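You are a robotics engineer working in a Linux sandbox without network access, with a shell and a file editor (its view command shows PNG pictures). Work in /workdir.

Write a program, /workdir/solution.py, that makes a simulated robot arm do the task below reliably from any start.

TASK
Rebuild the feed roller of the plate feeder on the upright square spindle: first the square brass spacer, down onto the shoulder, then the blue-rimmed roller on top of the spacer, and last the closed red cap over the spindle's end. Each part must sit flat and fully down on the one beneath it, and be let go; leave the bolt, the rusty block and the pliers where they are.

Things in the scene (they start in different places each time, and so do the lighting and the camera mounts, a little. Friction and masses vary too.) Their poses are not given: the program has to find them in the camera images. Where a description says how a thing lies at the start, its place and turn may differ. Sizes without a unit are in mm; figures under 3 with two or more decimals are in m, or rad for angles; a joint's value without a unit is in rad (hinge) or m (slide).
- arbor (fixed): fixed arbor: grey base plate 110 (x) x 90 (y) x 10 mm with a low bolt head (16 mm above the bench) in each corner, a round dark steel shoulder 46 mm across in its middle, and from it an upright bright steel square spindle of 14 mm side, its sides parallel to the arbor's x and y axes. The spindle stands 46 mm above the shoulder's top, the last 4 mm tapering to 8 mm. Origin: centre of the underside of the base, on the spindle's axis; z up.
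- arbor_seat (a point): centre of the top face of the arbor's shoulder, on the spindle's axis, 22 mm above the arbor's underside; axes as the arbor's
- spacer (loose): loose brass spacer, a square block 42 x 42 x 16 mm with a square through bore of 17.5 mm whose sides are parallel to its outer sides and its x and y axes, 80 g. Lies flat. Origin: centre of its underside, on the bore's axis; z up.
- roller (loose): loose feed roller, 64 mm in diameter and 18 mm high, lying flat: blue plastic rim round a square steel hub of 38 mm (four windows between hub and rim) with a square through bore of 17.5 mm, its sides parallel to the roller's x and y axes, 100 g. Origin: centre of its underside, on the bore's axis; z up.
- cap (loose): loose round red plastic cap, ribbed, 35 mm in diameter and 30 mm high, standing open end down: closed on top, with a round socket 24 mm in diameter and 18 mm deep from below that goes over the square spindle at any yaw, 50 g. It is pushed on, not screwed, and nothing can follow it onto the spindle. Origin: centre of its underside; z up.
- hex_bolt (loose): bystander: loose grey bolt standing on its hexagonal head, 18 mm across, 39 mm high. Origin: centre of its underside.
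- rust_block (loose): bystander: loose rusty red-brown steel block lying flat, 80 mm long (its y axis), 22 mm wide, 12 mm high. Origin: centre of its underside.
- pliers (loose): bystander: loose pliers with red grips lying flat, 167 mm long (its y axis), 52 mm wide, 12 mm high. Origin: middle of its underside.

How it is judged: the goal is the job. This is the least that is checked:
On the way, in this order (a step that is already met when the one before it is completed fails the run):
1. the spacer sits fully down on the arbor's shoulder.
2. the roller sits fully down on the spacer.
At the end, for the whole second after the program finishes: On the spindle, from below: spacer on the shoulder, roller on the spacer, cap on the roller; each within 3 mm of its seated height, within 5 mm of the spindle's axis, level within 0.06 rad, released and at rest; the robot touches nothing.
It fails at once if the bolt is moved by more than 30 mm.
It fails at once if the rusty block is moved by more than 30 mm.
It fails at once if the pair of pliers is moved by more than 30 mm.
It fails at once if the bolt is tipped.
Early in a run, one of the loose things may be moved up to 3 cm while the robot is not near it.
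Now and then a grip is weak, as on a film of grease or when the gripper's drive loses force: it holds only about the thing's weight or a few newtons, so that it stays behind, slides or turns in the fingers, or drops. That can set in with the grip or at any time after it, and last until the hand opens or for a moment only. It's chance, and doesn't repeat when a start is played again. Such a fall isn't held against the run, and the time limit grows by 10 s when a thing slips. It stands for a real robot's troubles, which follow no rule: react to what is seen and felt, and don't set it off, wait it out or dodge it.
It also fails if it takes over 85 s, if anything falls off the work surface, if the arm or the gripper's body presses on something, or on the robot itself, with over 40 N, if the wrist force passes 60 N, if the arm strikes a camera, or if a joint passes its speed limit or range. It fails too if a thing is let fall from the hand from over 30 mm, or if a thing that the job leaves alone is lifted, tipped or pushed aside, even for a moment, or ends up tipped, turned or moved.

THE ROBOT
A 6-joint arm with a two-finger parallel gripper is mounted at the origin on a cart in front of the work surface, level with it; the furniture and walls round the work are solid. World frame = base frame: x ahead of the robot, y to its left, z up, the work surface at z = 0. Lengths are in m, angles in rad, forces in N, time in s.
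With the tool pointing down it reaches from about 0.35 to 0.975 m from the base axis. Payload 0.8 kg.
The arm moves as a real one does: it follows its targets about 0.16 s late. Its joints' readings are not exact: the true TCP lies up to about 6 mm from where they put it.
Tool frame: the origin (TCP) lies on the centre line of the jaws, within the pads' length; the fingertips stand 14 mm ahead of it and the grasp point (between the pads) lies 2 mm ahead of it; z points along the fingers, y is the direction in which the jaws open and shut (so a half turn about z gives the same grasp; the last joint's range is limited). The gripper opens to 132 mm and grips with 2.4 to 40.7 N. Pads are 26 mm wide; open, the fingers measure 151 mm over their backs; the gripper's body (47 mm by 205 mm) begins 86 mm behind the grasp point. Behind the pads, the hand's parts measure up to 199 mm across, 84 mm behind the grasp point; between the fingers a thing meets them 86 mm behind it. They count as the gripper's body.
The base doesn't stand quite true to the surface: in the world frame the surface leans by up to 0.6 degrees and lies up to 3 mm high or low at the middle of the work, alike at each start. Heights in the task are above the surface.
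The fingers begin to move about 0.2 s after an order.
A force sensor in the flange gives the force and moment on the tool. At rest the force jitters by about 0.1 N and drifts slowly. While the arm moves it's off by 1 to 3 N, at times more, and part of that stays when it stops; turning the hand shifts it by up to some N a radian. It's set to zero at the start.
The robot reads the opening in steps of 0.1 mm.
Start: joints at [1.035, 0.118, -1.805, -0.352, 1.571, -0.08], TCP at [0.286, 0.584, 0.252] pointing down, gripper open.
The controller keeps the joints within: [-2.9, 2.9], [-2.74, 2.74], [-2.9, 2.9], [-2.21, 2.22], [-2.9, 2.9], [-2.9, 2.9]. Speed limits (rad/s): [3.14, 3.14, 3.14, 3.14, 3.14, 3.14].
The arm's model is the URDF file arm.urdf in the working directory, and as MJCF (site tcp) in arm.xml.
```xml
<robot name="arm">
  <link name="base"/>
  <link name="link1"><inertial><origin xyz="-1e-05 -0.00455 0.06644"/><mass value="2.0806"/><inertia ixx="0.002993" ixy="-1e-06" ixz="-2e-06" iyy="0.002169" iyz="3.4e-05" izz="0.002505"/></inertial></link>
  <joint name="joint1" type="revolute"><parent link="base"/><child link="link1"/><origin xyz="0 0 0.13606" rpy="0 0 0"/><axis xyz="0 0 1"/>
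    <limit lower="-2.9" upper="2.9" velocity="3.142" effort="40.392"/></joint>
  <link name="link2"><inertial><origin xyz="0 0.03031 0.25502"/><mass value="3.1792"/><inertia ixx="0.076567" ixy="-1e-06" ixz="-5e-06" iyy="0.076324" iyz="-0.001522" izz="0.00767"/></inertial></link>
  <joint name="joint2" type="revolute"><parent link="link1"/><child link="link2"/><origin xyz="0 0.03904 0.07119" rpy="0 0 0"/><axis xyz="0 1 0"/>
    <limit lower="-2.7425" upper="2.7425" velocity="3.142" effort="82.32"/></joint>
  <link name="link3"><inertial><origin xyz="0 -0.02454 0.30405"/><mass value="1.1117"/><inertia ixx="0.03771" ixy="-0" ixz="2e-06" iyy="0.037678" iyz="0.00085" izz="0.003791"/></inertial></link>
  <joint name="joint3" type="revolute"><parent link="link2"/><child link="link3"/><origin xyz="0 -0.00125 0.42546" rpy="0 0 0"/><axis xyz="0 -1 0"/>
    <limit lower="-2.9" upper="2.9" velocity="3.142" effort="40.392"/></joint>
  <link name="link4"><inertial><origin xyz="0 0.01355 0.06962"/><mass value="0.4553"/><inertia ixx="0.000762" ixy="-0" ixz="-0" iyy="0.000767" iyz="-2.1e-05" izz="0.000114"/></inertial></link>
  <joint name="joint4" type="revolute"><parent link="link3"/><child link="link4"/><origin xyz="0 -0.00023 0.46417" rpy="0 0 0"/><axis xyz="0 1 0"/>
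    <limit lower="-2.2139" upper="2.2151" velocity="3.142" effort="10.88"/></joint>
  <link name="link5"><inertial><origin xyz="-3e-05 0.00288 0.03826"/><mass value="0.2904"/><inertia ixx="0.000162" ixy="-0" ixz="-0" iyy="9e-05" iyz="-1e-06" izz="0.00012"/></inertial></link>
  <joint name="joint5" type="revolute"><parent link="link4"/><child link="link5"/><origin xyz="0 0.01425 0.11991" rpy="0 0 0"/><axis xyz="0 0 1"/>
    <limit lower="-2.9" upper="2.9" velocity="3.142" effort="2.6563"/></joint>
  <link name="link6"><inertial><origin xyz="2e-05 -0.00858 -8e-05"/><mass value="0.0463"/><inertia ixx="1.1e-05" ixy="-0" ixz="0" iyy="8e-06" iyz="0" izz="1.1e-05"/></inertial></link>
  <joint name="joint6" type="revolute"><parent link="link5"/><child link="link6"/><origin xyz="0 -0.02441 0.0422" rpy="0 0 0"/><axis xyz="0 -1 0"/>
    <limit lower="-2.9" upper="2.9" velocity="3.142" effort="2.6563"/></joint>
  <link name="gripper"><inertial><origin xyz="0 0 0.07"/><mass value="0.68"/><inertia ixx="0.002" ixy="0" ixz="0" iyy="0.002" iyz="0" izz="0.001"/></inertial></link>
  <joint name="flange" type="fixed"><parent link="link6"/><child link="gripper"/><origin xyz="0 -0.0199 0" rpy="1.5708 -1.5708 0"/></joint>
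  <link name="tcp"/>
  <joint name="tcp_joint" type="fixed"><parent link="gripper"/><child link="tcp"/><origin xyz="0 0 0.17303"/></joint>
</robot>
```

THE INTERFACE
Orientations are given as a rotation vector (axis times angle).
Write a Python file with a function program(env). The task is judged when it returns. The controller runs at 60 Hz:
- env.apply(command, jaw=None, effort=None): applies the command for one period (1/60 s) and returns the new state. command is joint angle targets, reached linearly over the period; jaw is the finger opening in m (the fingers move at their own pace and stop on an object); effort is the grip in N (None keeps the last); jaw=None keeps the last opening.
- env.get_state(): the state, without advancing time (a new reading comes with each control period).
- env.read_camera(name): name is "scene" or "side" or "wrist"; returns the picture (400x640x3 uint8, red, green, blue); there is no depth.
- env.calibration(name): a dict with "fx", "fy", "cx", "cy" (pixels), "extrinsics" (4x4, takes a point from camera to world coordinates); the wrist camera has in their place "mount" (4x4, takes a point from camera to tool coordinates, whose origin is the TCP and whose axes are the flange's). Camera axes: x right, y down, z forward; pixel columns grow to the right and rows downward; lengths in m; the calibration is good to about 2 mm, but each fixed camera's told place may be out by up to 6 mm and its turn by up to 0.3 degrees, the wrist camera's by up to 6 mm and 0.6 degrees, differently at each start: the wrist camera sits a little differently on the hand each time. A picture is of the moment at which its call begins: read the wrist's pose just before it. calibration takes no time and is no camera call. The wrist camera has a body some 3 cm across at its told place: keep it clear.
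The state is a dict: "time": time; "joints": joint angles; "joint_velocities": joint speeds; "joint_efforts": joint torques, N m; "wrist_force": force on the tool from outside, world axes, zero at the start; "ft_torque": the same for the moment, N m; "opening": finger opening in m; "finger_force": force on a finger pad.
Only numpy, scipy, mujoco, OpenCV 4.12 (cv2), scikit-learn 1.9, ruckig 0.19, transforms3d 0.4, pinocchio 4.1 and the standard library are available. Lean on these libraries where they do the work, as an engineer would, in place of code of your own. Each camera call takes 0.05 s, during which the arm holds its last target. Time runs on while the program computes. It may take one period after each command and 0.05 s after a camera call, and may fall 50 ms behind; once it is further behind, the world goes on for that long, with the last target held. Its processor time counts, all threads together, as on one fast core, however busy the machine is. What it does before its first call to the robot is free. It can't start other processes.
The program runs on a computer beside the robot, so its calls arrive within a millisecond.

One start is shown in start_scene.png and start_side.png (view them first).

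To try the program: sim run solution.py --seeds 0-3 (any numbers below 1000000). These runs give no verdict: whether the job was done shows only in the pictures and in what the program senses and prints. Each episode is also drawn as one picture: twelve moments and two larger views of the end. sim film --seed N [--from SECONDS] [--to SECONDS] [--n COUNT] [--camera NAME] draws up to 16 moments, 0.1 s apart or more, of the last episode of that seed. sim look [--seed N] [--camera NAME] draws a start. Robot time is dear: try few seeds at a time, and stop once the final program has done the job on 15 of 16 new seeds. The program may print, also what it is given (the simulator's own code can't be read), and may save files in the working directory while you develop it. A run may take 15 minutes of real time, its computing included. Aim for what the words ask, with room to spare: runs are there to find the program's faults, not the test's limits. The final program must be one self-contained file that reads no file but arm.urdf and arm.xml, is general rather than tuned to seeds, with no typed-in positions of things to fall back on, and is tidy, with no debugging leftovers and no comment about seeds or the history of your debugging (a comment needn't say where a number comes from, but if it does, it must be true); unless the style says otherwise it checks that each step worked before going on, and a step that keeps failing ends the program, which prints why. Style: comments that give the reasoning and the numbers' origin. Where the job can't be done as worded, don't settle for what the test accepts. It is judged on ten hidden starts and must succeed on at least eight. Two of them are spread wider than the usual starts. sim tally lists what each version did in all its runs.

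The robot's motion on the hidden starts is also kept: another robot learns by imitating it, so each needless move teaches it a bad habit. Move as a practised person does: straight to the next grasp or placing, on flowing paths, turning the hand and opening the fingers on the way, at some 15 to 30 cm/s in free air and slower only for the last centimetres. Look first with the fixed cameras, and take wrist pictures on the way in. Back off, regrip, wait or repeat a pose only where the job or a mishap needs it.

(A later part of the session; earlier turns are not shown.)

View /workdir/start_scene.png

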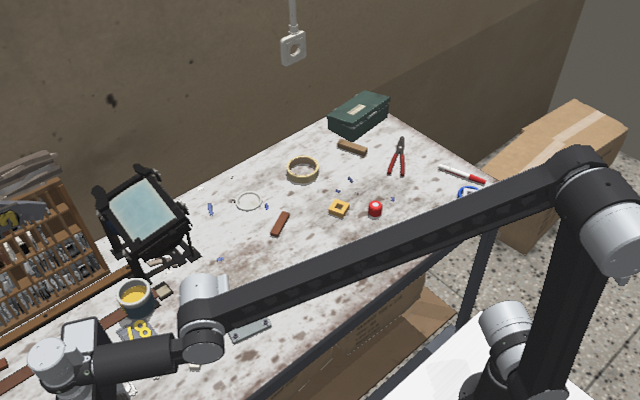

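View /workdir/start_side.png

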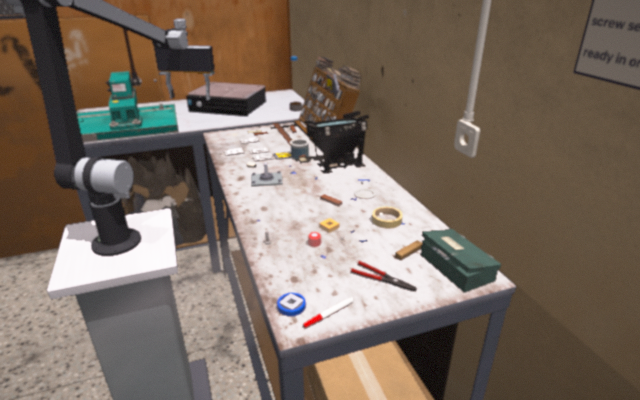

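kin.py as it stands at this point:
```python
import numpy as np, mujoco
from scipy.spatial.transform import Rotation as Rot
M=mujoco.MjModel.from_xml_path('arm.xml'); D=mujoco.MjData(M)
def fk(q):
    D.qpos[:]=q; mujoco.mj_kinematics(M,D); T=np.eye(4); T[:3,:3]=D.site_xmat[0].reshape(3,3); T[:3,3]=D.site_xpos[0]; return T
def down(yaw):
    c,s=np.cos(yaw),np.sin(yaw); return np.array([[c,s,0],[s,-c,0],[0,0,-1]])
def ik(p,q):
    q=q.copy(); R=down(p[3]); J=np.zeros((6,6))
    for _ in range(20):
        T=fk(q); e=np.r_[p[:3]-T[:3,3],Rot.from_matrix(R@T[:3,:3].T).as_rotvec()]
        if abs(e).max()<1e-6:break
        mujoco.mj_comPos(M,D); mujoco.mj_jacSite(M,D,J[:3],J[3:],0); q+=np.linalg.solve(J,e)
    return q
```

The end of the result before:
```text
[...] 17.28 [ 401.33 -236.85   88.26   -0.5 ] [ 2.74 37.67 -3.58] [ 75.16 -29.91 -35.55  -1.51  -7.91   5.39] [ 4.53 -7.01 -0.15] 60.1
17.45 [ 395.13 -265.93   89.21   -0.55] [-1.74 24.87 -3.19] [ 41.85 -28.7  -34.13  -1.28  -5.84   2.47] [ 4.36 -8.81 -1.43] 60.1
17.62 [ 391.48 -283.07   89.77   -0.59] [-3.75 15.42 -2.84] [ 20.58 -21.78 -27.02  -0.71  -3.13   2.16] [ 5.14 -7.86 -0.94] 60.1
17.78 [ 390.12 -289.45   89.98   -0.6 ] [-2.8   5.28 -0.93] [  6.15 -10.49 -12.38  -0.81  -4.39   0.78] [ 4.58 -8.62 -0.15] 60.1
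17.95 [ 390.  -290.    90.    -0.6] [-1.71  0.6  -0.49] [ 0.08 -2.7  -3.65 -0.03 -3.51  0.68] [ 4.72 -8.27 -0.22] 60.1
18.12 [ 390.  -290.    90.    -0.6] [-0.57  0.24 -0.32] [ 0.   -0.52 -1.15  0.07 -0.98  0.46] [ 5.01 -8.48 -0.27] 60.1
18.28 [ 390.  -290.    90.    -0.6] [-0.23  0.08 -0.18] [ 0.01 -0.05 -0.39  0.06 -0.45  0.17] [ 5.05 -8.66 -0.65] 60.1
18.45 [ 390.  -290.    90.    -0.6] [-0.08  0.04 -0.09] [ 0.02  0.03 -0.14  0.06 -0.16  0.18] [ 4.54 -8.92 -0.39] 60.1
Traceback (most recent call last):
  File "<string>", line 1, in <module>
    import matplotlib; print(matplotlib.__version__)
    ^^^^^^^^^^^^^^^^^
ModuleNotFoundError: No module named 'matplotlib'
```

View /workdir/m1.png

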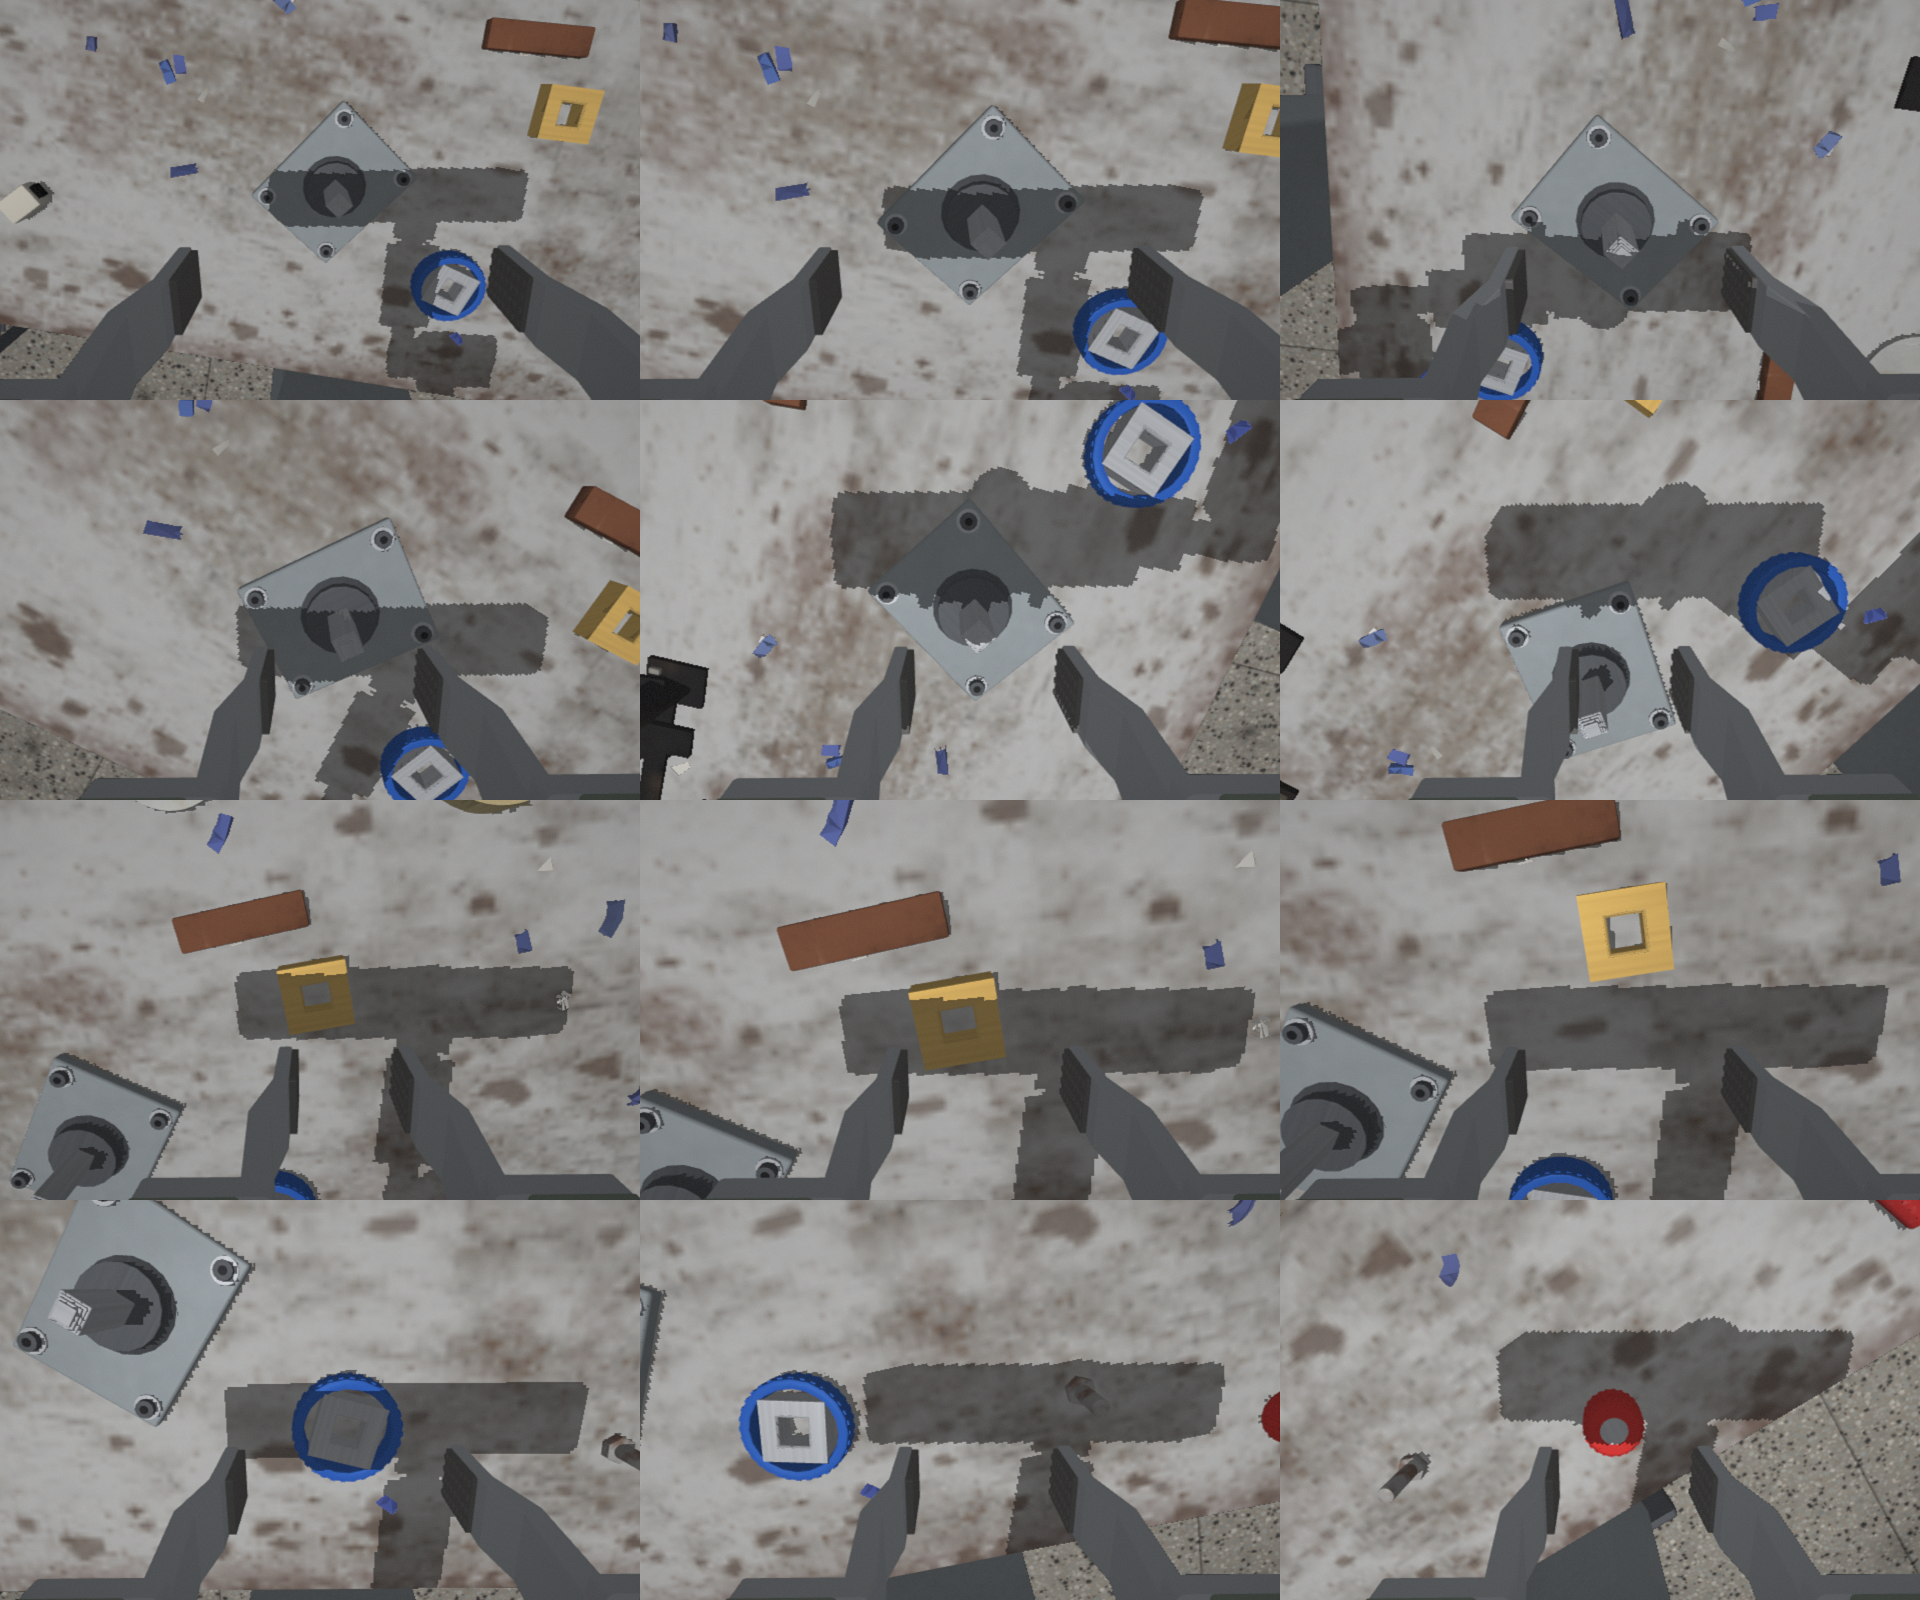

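```bash
cd /workdir; cat > v2.py <<E
import pickle,cv2,numpy as np
d=pickle.load(open('data/p1.pkl','rb'))
P=[p[2] for p in d['pics']]
def crop(i,x,y,w=160,g=1.6):
    c=P[i][y:y+w,x:x+w]; return np.clip(cv2.resize(c,(640,640),interpolation=cv2.INTER_CUBIC)*g,0,255).astype('u1')
ims=[crop(1,90,230,g=2),crop(2,460,230,g=2),crop(3,250,140),crop(9,265,50,g=1.1),crop(10,268,150,g=2.2),crop(11,75,150,g=1.2),crop(12,255,140),crop(10,30,30),crop(2,260,140,g=2.2)]
cv2.imwrite('m1.png',np.vstack([np.hstack(ims[i:i+3]) for i in range(0,9,3)])[...,::-1])
E
python v2.py
```

View /workdir/m1.png

View /workdir/pics/film_4_0.png

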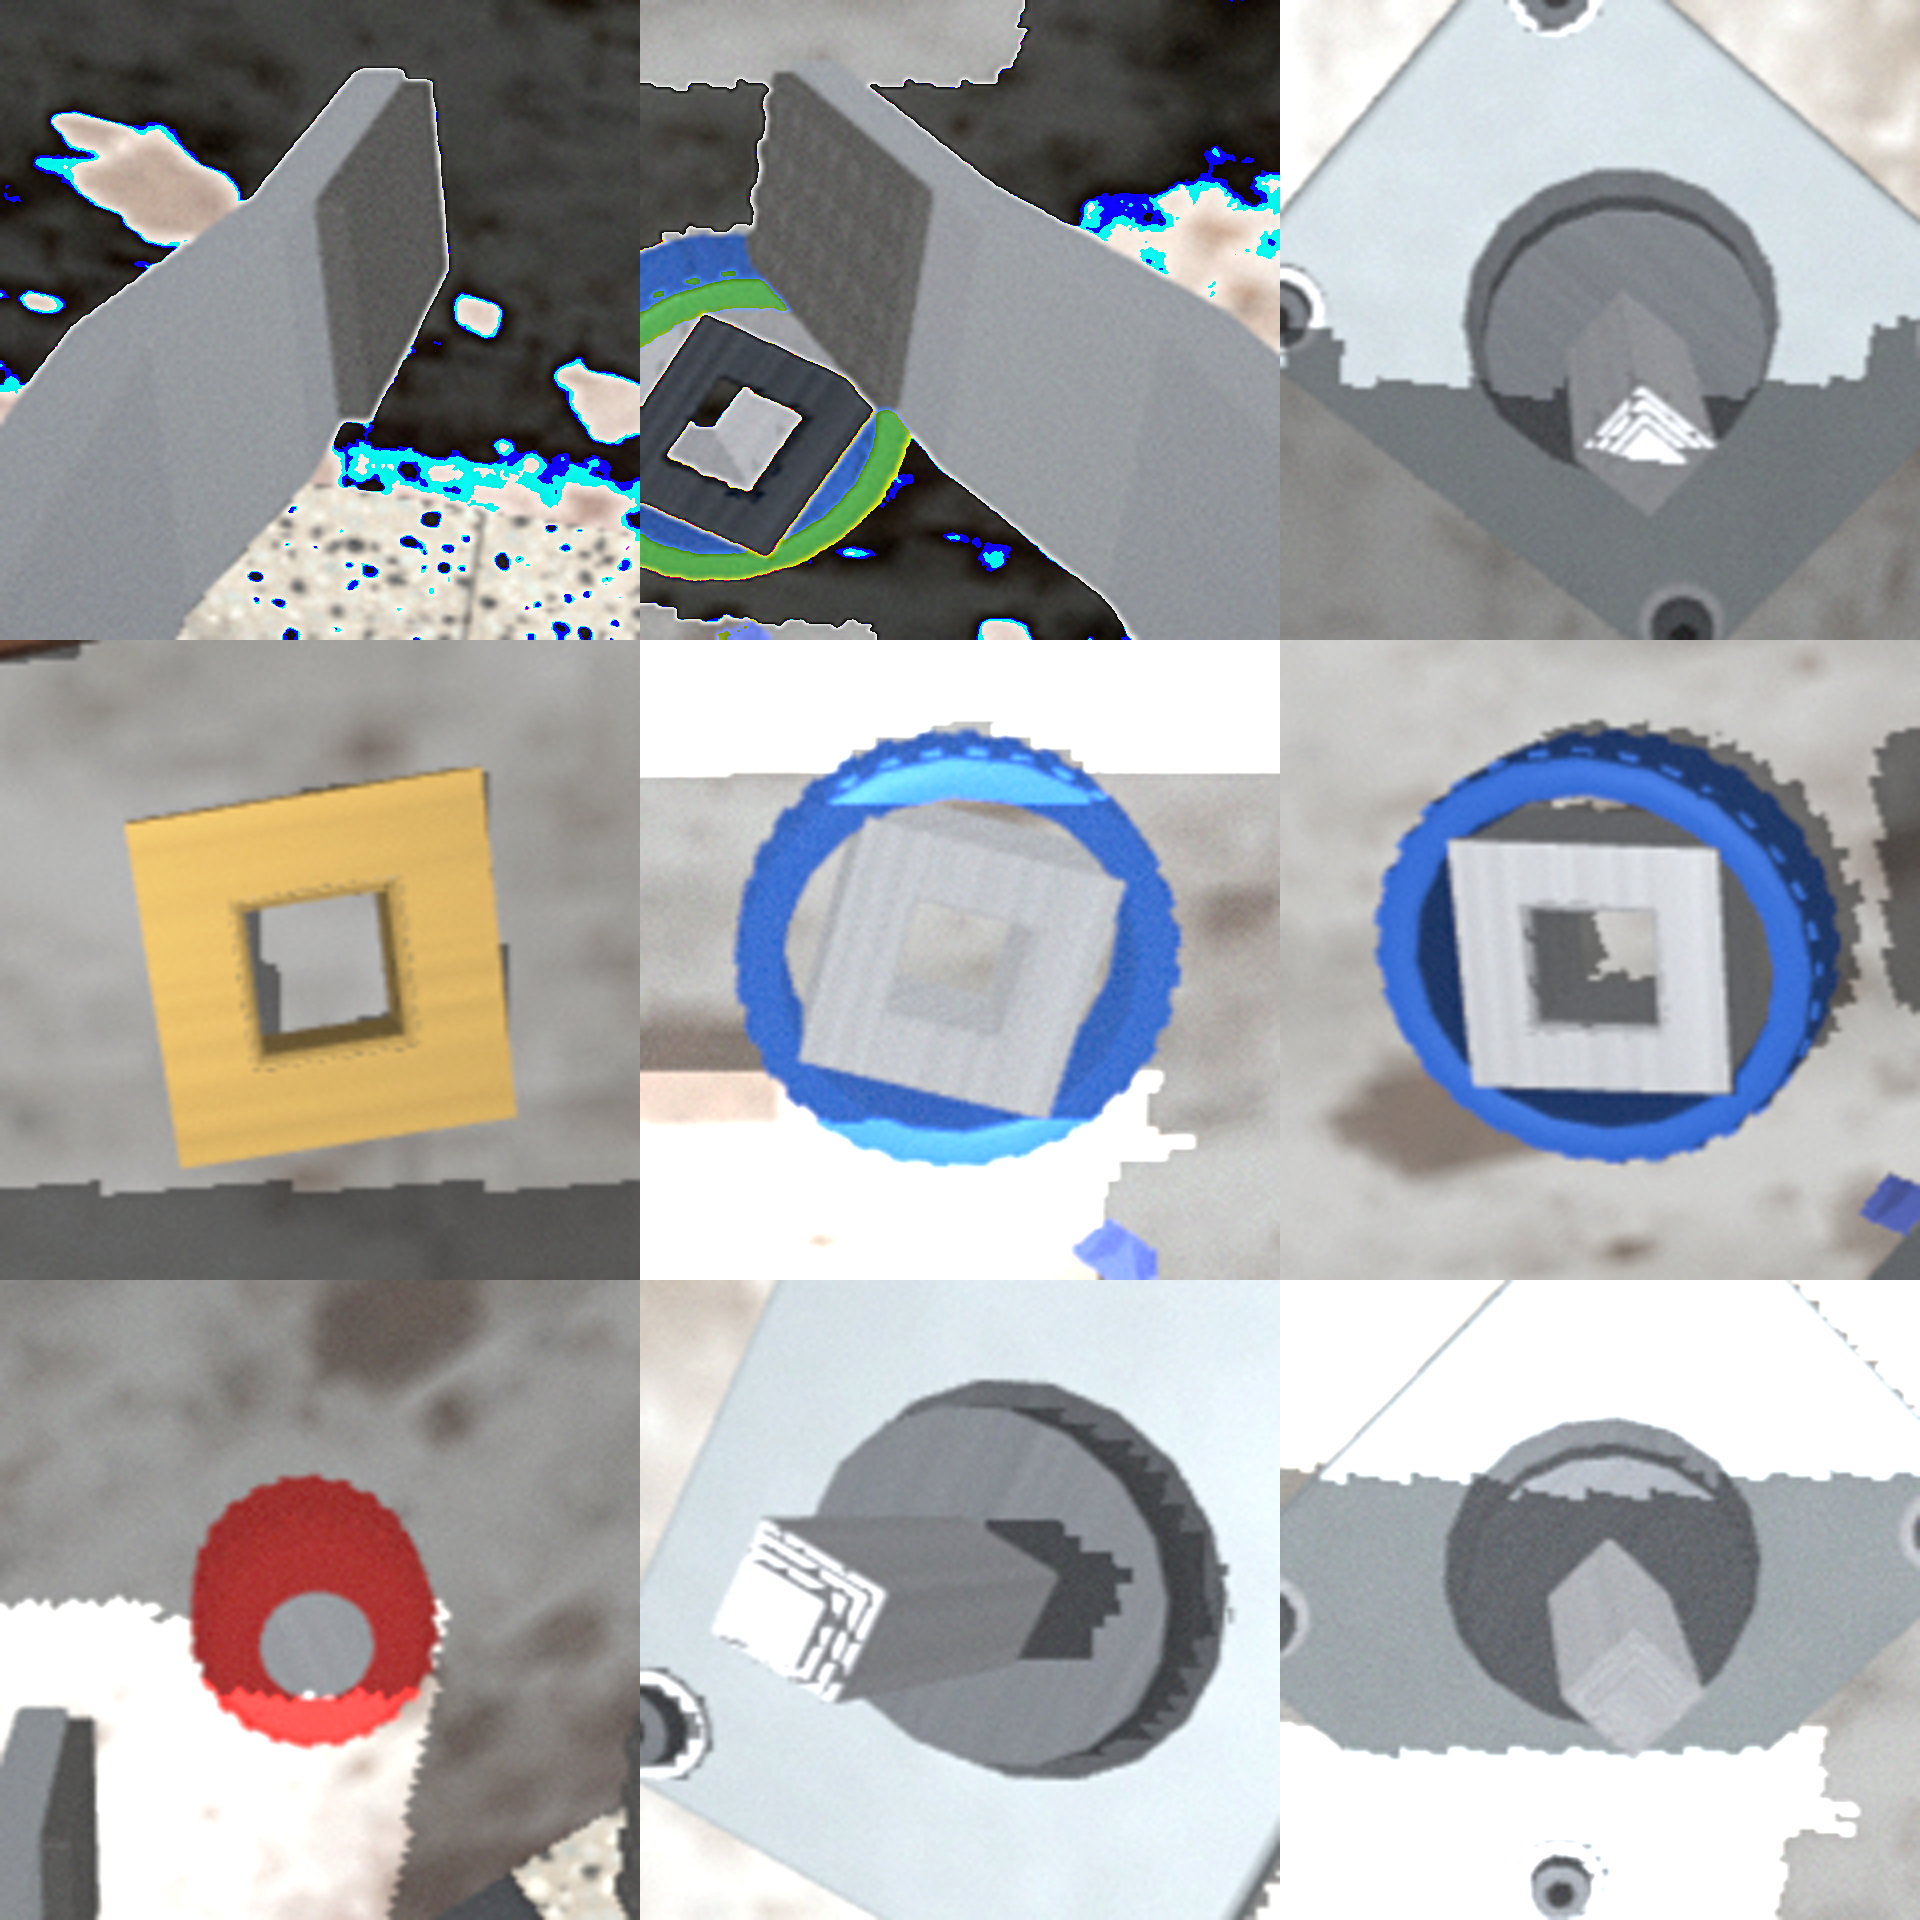

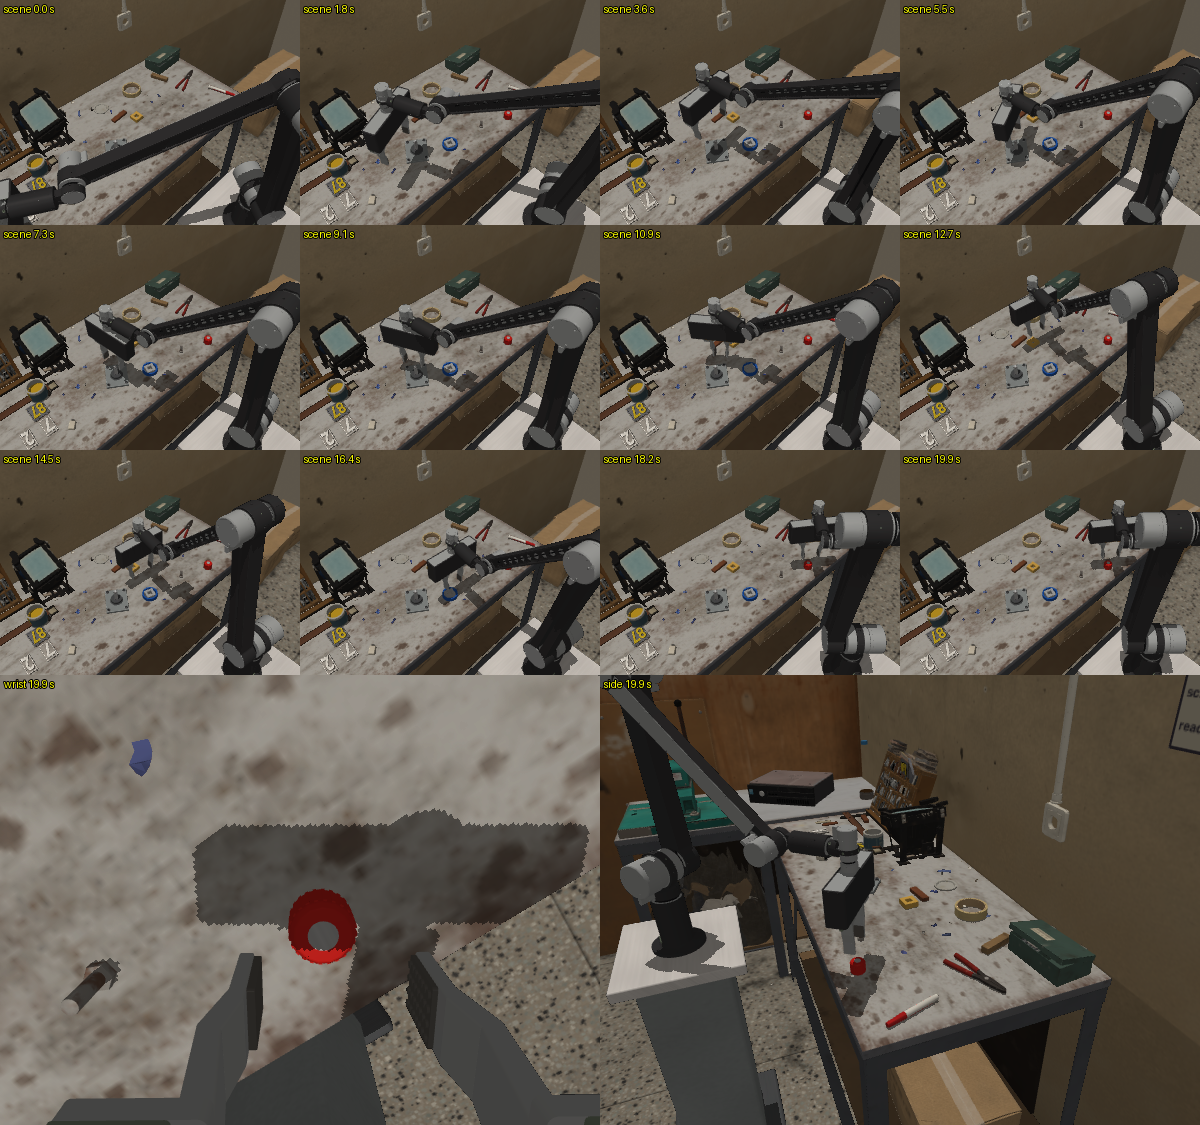

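```bash
cd /workdir; cat > ba.py <<E
import pickle,cv2,numpy as np
from kin import *
from scipy.optimize import least_squares
np.set_printoptions(precision=2,suppress=True,linewidth=200)
d=pickle.load(open('data/p1.pkl','rb')); cal=d['cal']
obs={1:[(344,118),(403,180),(326,251),(266,196)],2:[(354,128),(427,203),(330,292),(255,224)],3:[(318,137),(421,225),(351,297),(249,218)],
4:[(383,139),(423,233),(302,287),(255,199)],5:[(328,121),(417,223),(337,287),(246,194)],6:[(340,203),(381,320),(236,237)],7:[(59,277),(160,319),(20,380)],8:[(9,319),(128,373)],9:[(16,232),(142,290)],10:[(223,69),(146,209),(29,141)]}
O=[]
for i,pts in obs.items():
    g=np.log(d['pics'][i][2].astype('f4').mean(2)+5)
    for u,v in pts:
        c=np.array([u,v],float)
        for _ in range(4):
            w=cv2.getRectSubPix(g,(13,13),tuple(c)); Y,X=np.mgrid[-6:7,-6:7]
            lo=np.sort(w.ravel())[8]; m=np.clip((lo+0.4-w)/0.3,0,1)*(X*X+Y*Y<=40)
            c+=[(m*X).sum()/m.sum(),(m*Y).sum()/m.sum()]
        O.append((i,c,np.sqrt(m.sum()/np.pi)))
def H(x):
    T=np.eye(4);T[:3,:3]=Rot.from_rotvec(x[3:6]).as_matrix();T[:3,3]=x[:3];return T
F={i:fk(d['pics'][i][1]['joints']) for i in obs}
def proj(x,i):
    A=H(x[:6]); C=F[i]@H(np.r_[x[6:9],0,0,0])@cal['mount']@H(np.r_[0,0,0,x[9:12]])
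    P=np.array([[sx*x[12],sy*x[13],.016,1] for sx in(1,-1) for sy in (1,-1)])
    c=(np.linalg.inv(C)@A@P.T).T; n=c[:,:2]/c[:,2:3]; n=n*(1+x[14]*(n**2).sum(1,keepdims=True))
    return n*cal['fx']*(1+x[15])+[cal['cx'],cal['cy']]
def res(x,pr=False):
    r=[]
    for i,c,rad in O:
        e=proj(x,i)-c; e=e[np.argmin((e**2).sum(1))]; r+=list(e*(1 if d['pics'][i][0]!='mid' else .1))
        if pr: print(i,d['pics'][i][0],c,e,'%.1f'%rad)
    return np.r_[r,x[6:9]/.01,x[9:12]/.02,x[14]/.1,x[15]/.02]
best=min((least_squares(res,np.r_[.525,.135,0,0,0,a,np.zeros(6),.044,.034,0,0],x_scale=.01) for a in np.arange(-1.5,1.6,.5)),key=lambda r:r.cost)
res(best.x,1); print(best.x*1e3,best.cost)
# lag fit
t=np.array([s['time'] for p,q,s in d['log']]);Q=np.array([q for p,q,s in d['log']]);Y=np.array([s['joints'] for p,q,s in d['log']])
for j in range(6):
    L=np.arange(.05,.3,.005);e=[np.std((np.interp(t-l,t,Q[:,j])-Y[:,j])[t>1]) for l in L];print(j,L[np.argmin(e)],min(e))
E
python ba.py
```

```text
1  [344.17 118.56] [ 0.39 -0.59] 2.8
1  [403.55 179.54] [ 0.12 -0.4 ] 2.8
1  [325.77 251.83] [0.33 0.86] 2.5
1  [267.77 197.33] [-1.65 -0.19] 3.1
2  [353.59 127.92] [ 0.33 -0.62] 3.6
2  [428.18 204.35] [-0.42 -0.64] 3.3
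2  [329.59 293.26] [0.52 0.78] 2.8
2  [254.67 226.74] [ 0.19 -0.27] 3.1
3  [318.5  137.71] [1.19 0.6 ] 3.5
3  [421.86 226.75] [-0.55 -0.53] 3.0
3  [350.46 298.82] [-0.03 -0.73] 3.0
3  [249.19 220.08] [-0.49  0.41] 3.5
4 mid [383.49 139.55] [ 0.15 -0.45] 3.4
4 mid [423.89 235.11] [-0.31 -0.81] 3.3
4 mid [302.1  284.47] [0.19 4.35] 4.1
4 mid [254.46 199.9 ] [ 0.48 -0.16] 3.3
5  [328.3  121.37] [ 0.06 -0.53] 3.7
5  [417.47 225.4 ] [0.18 0.55] 3.2
5  [336.62 289.07] [-0.56  0.5 ] 3.0
5  [245.64 194.35] [ 0.22 -0.88] 3.1
6 mid [340.12 204.74] [-0.09 -0.57] 3.5
6 mid [380.65 322.79] [-0.18  1.26] 2.9
6 mid [235.61 239.7 ] [ 0.31 -1.25] 3.4
7  [ 56.42 280.25] [ 2.85 -2.01] 3.1
7  [159.99 319.76] [-2.52  1.93] 3.8
7  [ 18.57 380.45] [1.13 0.07] 3.2
8  [  9.75 318.68] [-3.93  2.53] 4.9
8  [124.4  374.74] [ 1.67 -2.46] 3.2
9 mid [ 11.31 234.73] [ 5.89 -1.85] 4.1
9 mid [139.6  293.01] [ 0.79 -1.66] 3.9
10  [222.04  69.81] [0.38 1.02] 4.6
10  [143.4  209.52] [-1.39  0.19] 3.8
10  [ 25.76 142.03] [1.86 0.08] 4.2
[  526.76   130.68     0.5    -24.24    36.35 -2156.23     4.03    -3.17    -0.15     0.89     9.69     5.44    35.01    44.88   -27.9     13.72] 37.122780453458404
0 0.14999999999999997 0.003396564534378749
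1 0.15999999999999995 0.0025279038774695473
2 0.16999999999999993 0.003993301175854443
3 0.15499999999999997 0.0016293785777750749
4 0.2949999999999999 0.0034128082102644437
5 0.14999999999999997 0.006004788515080417
```

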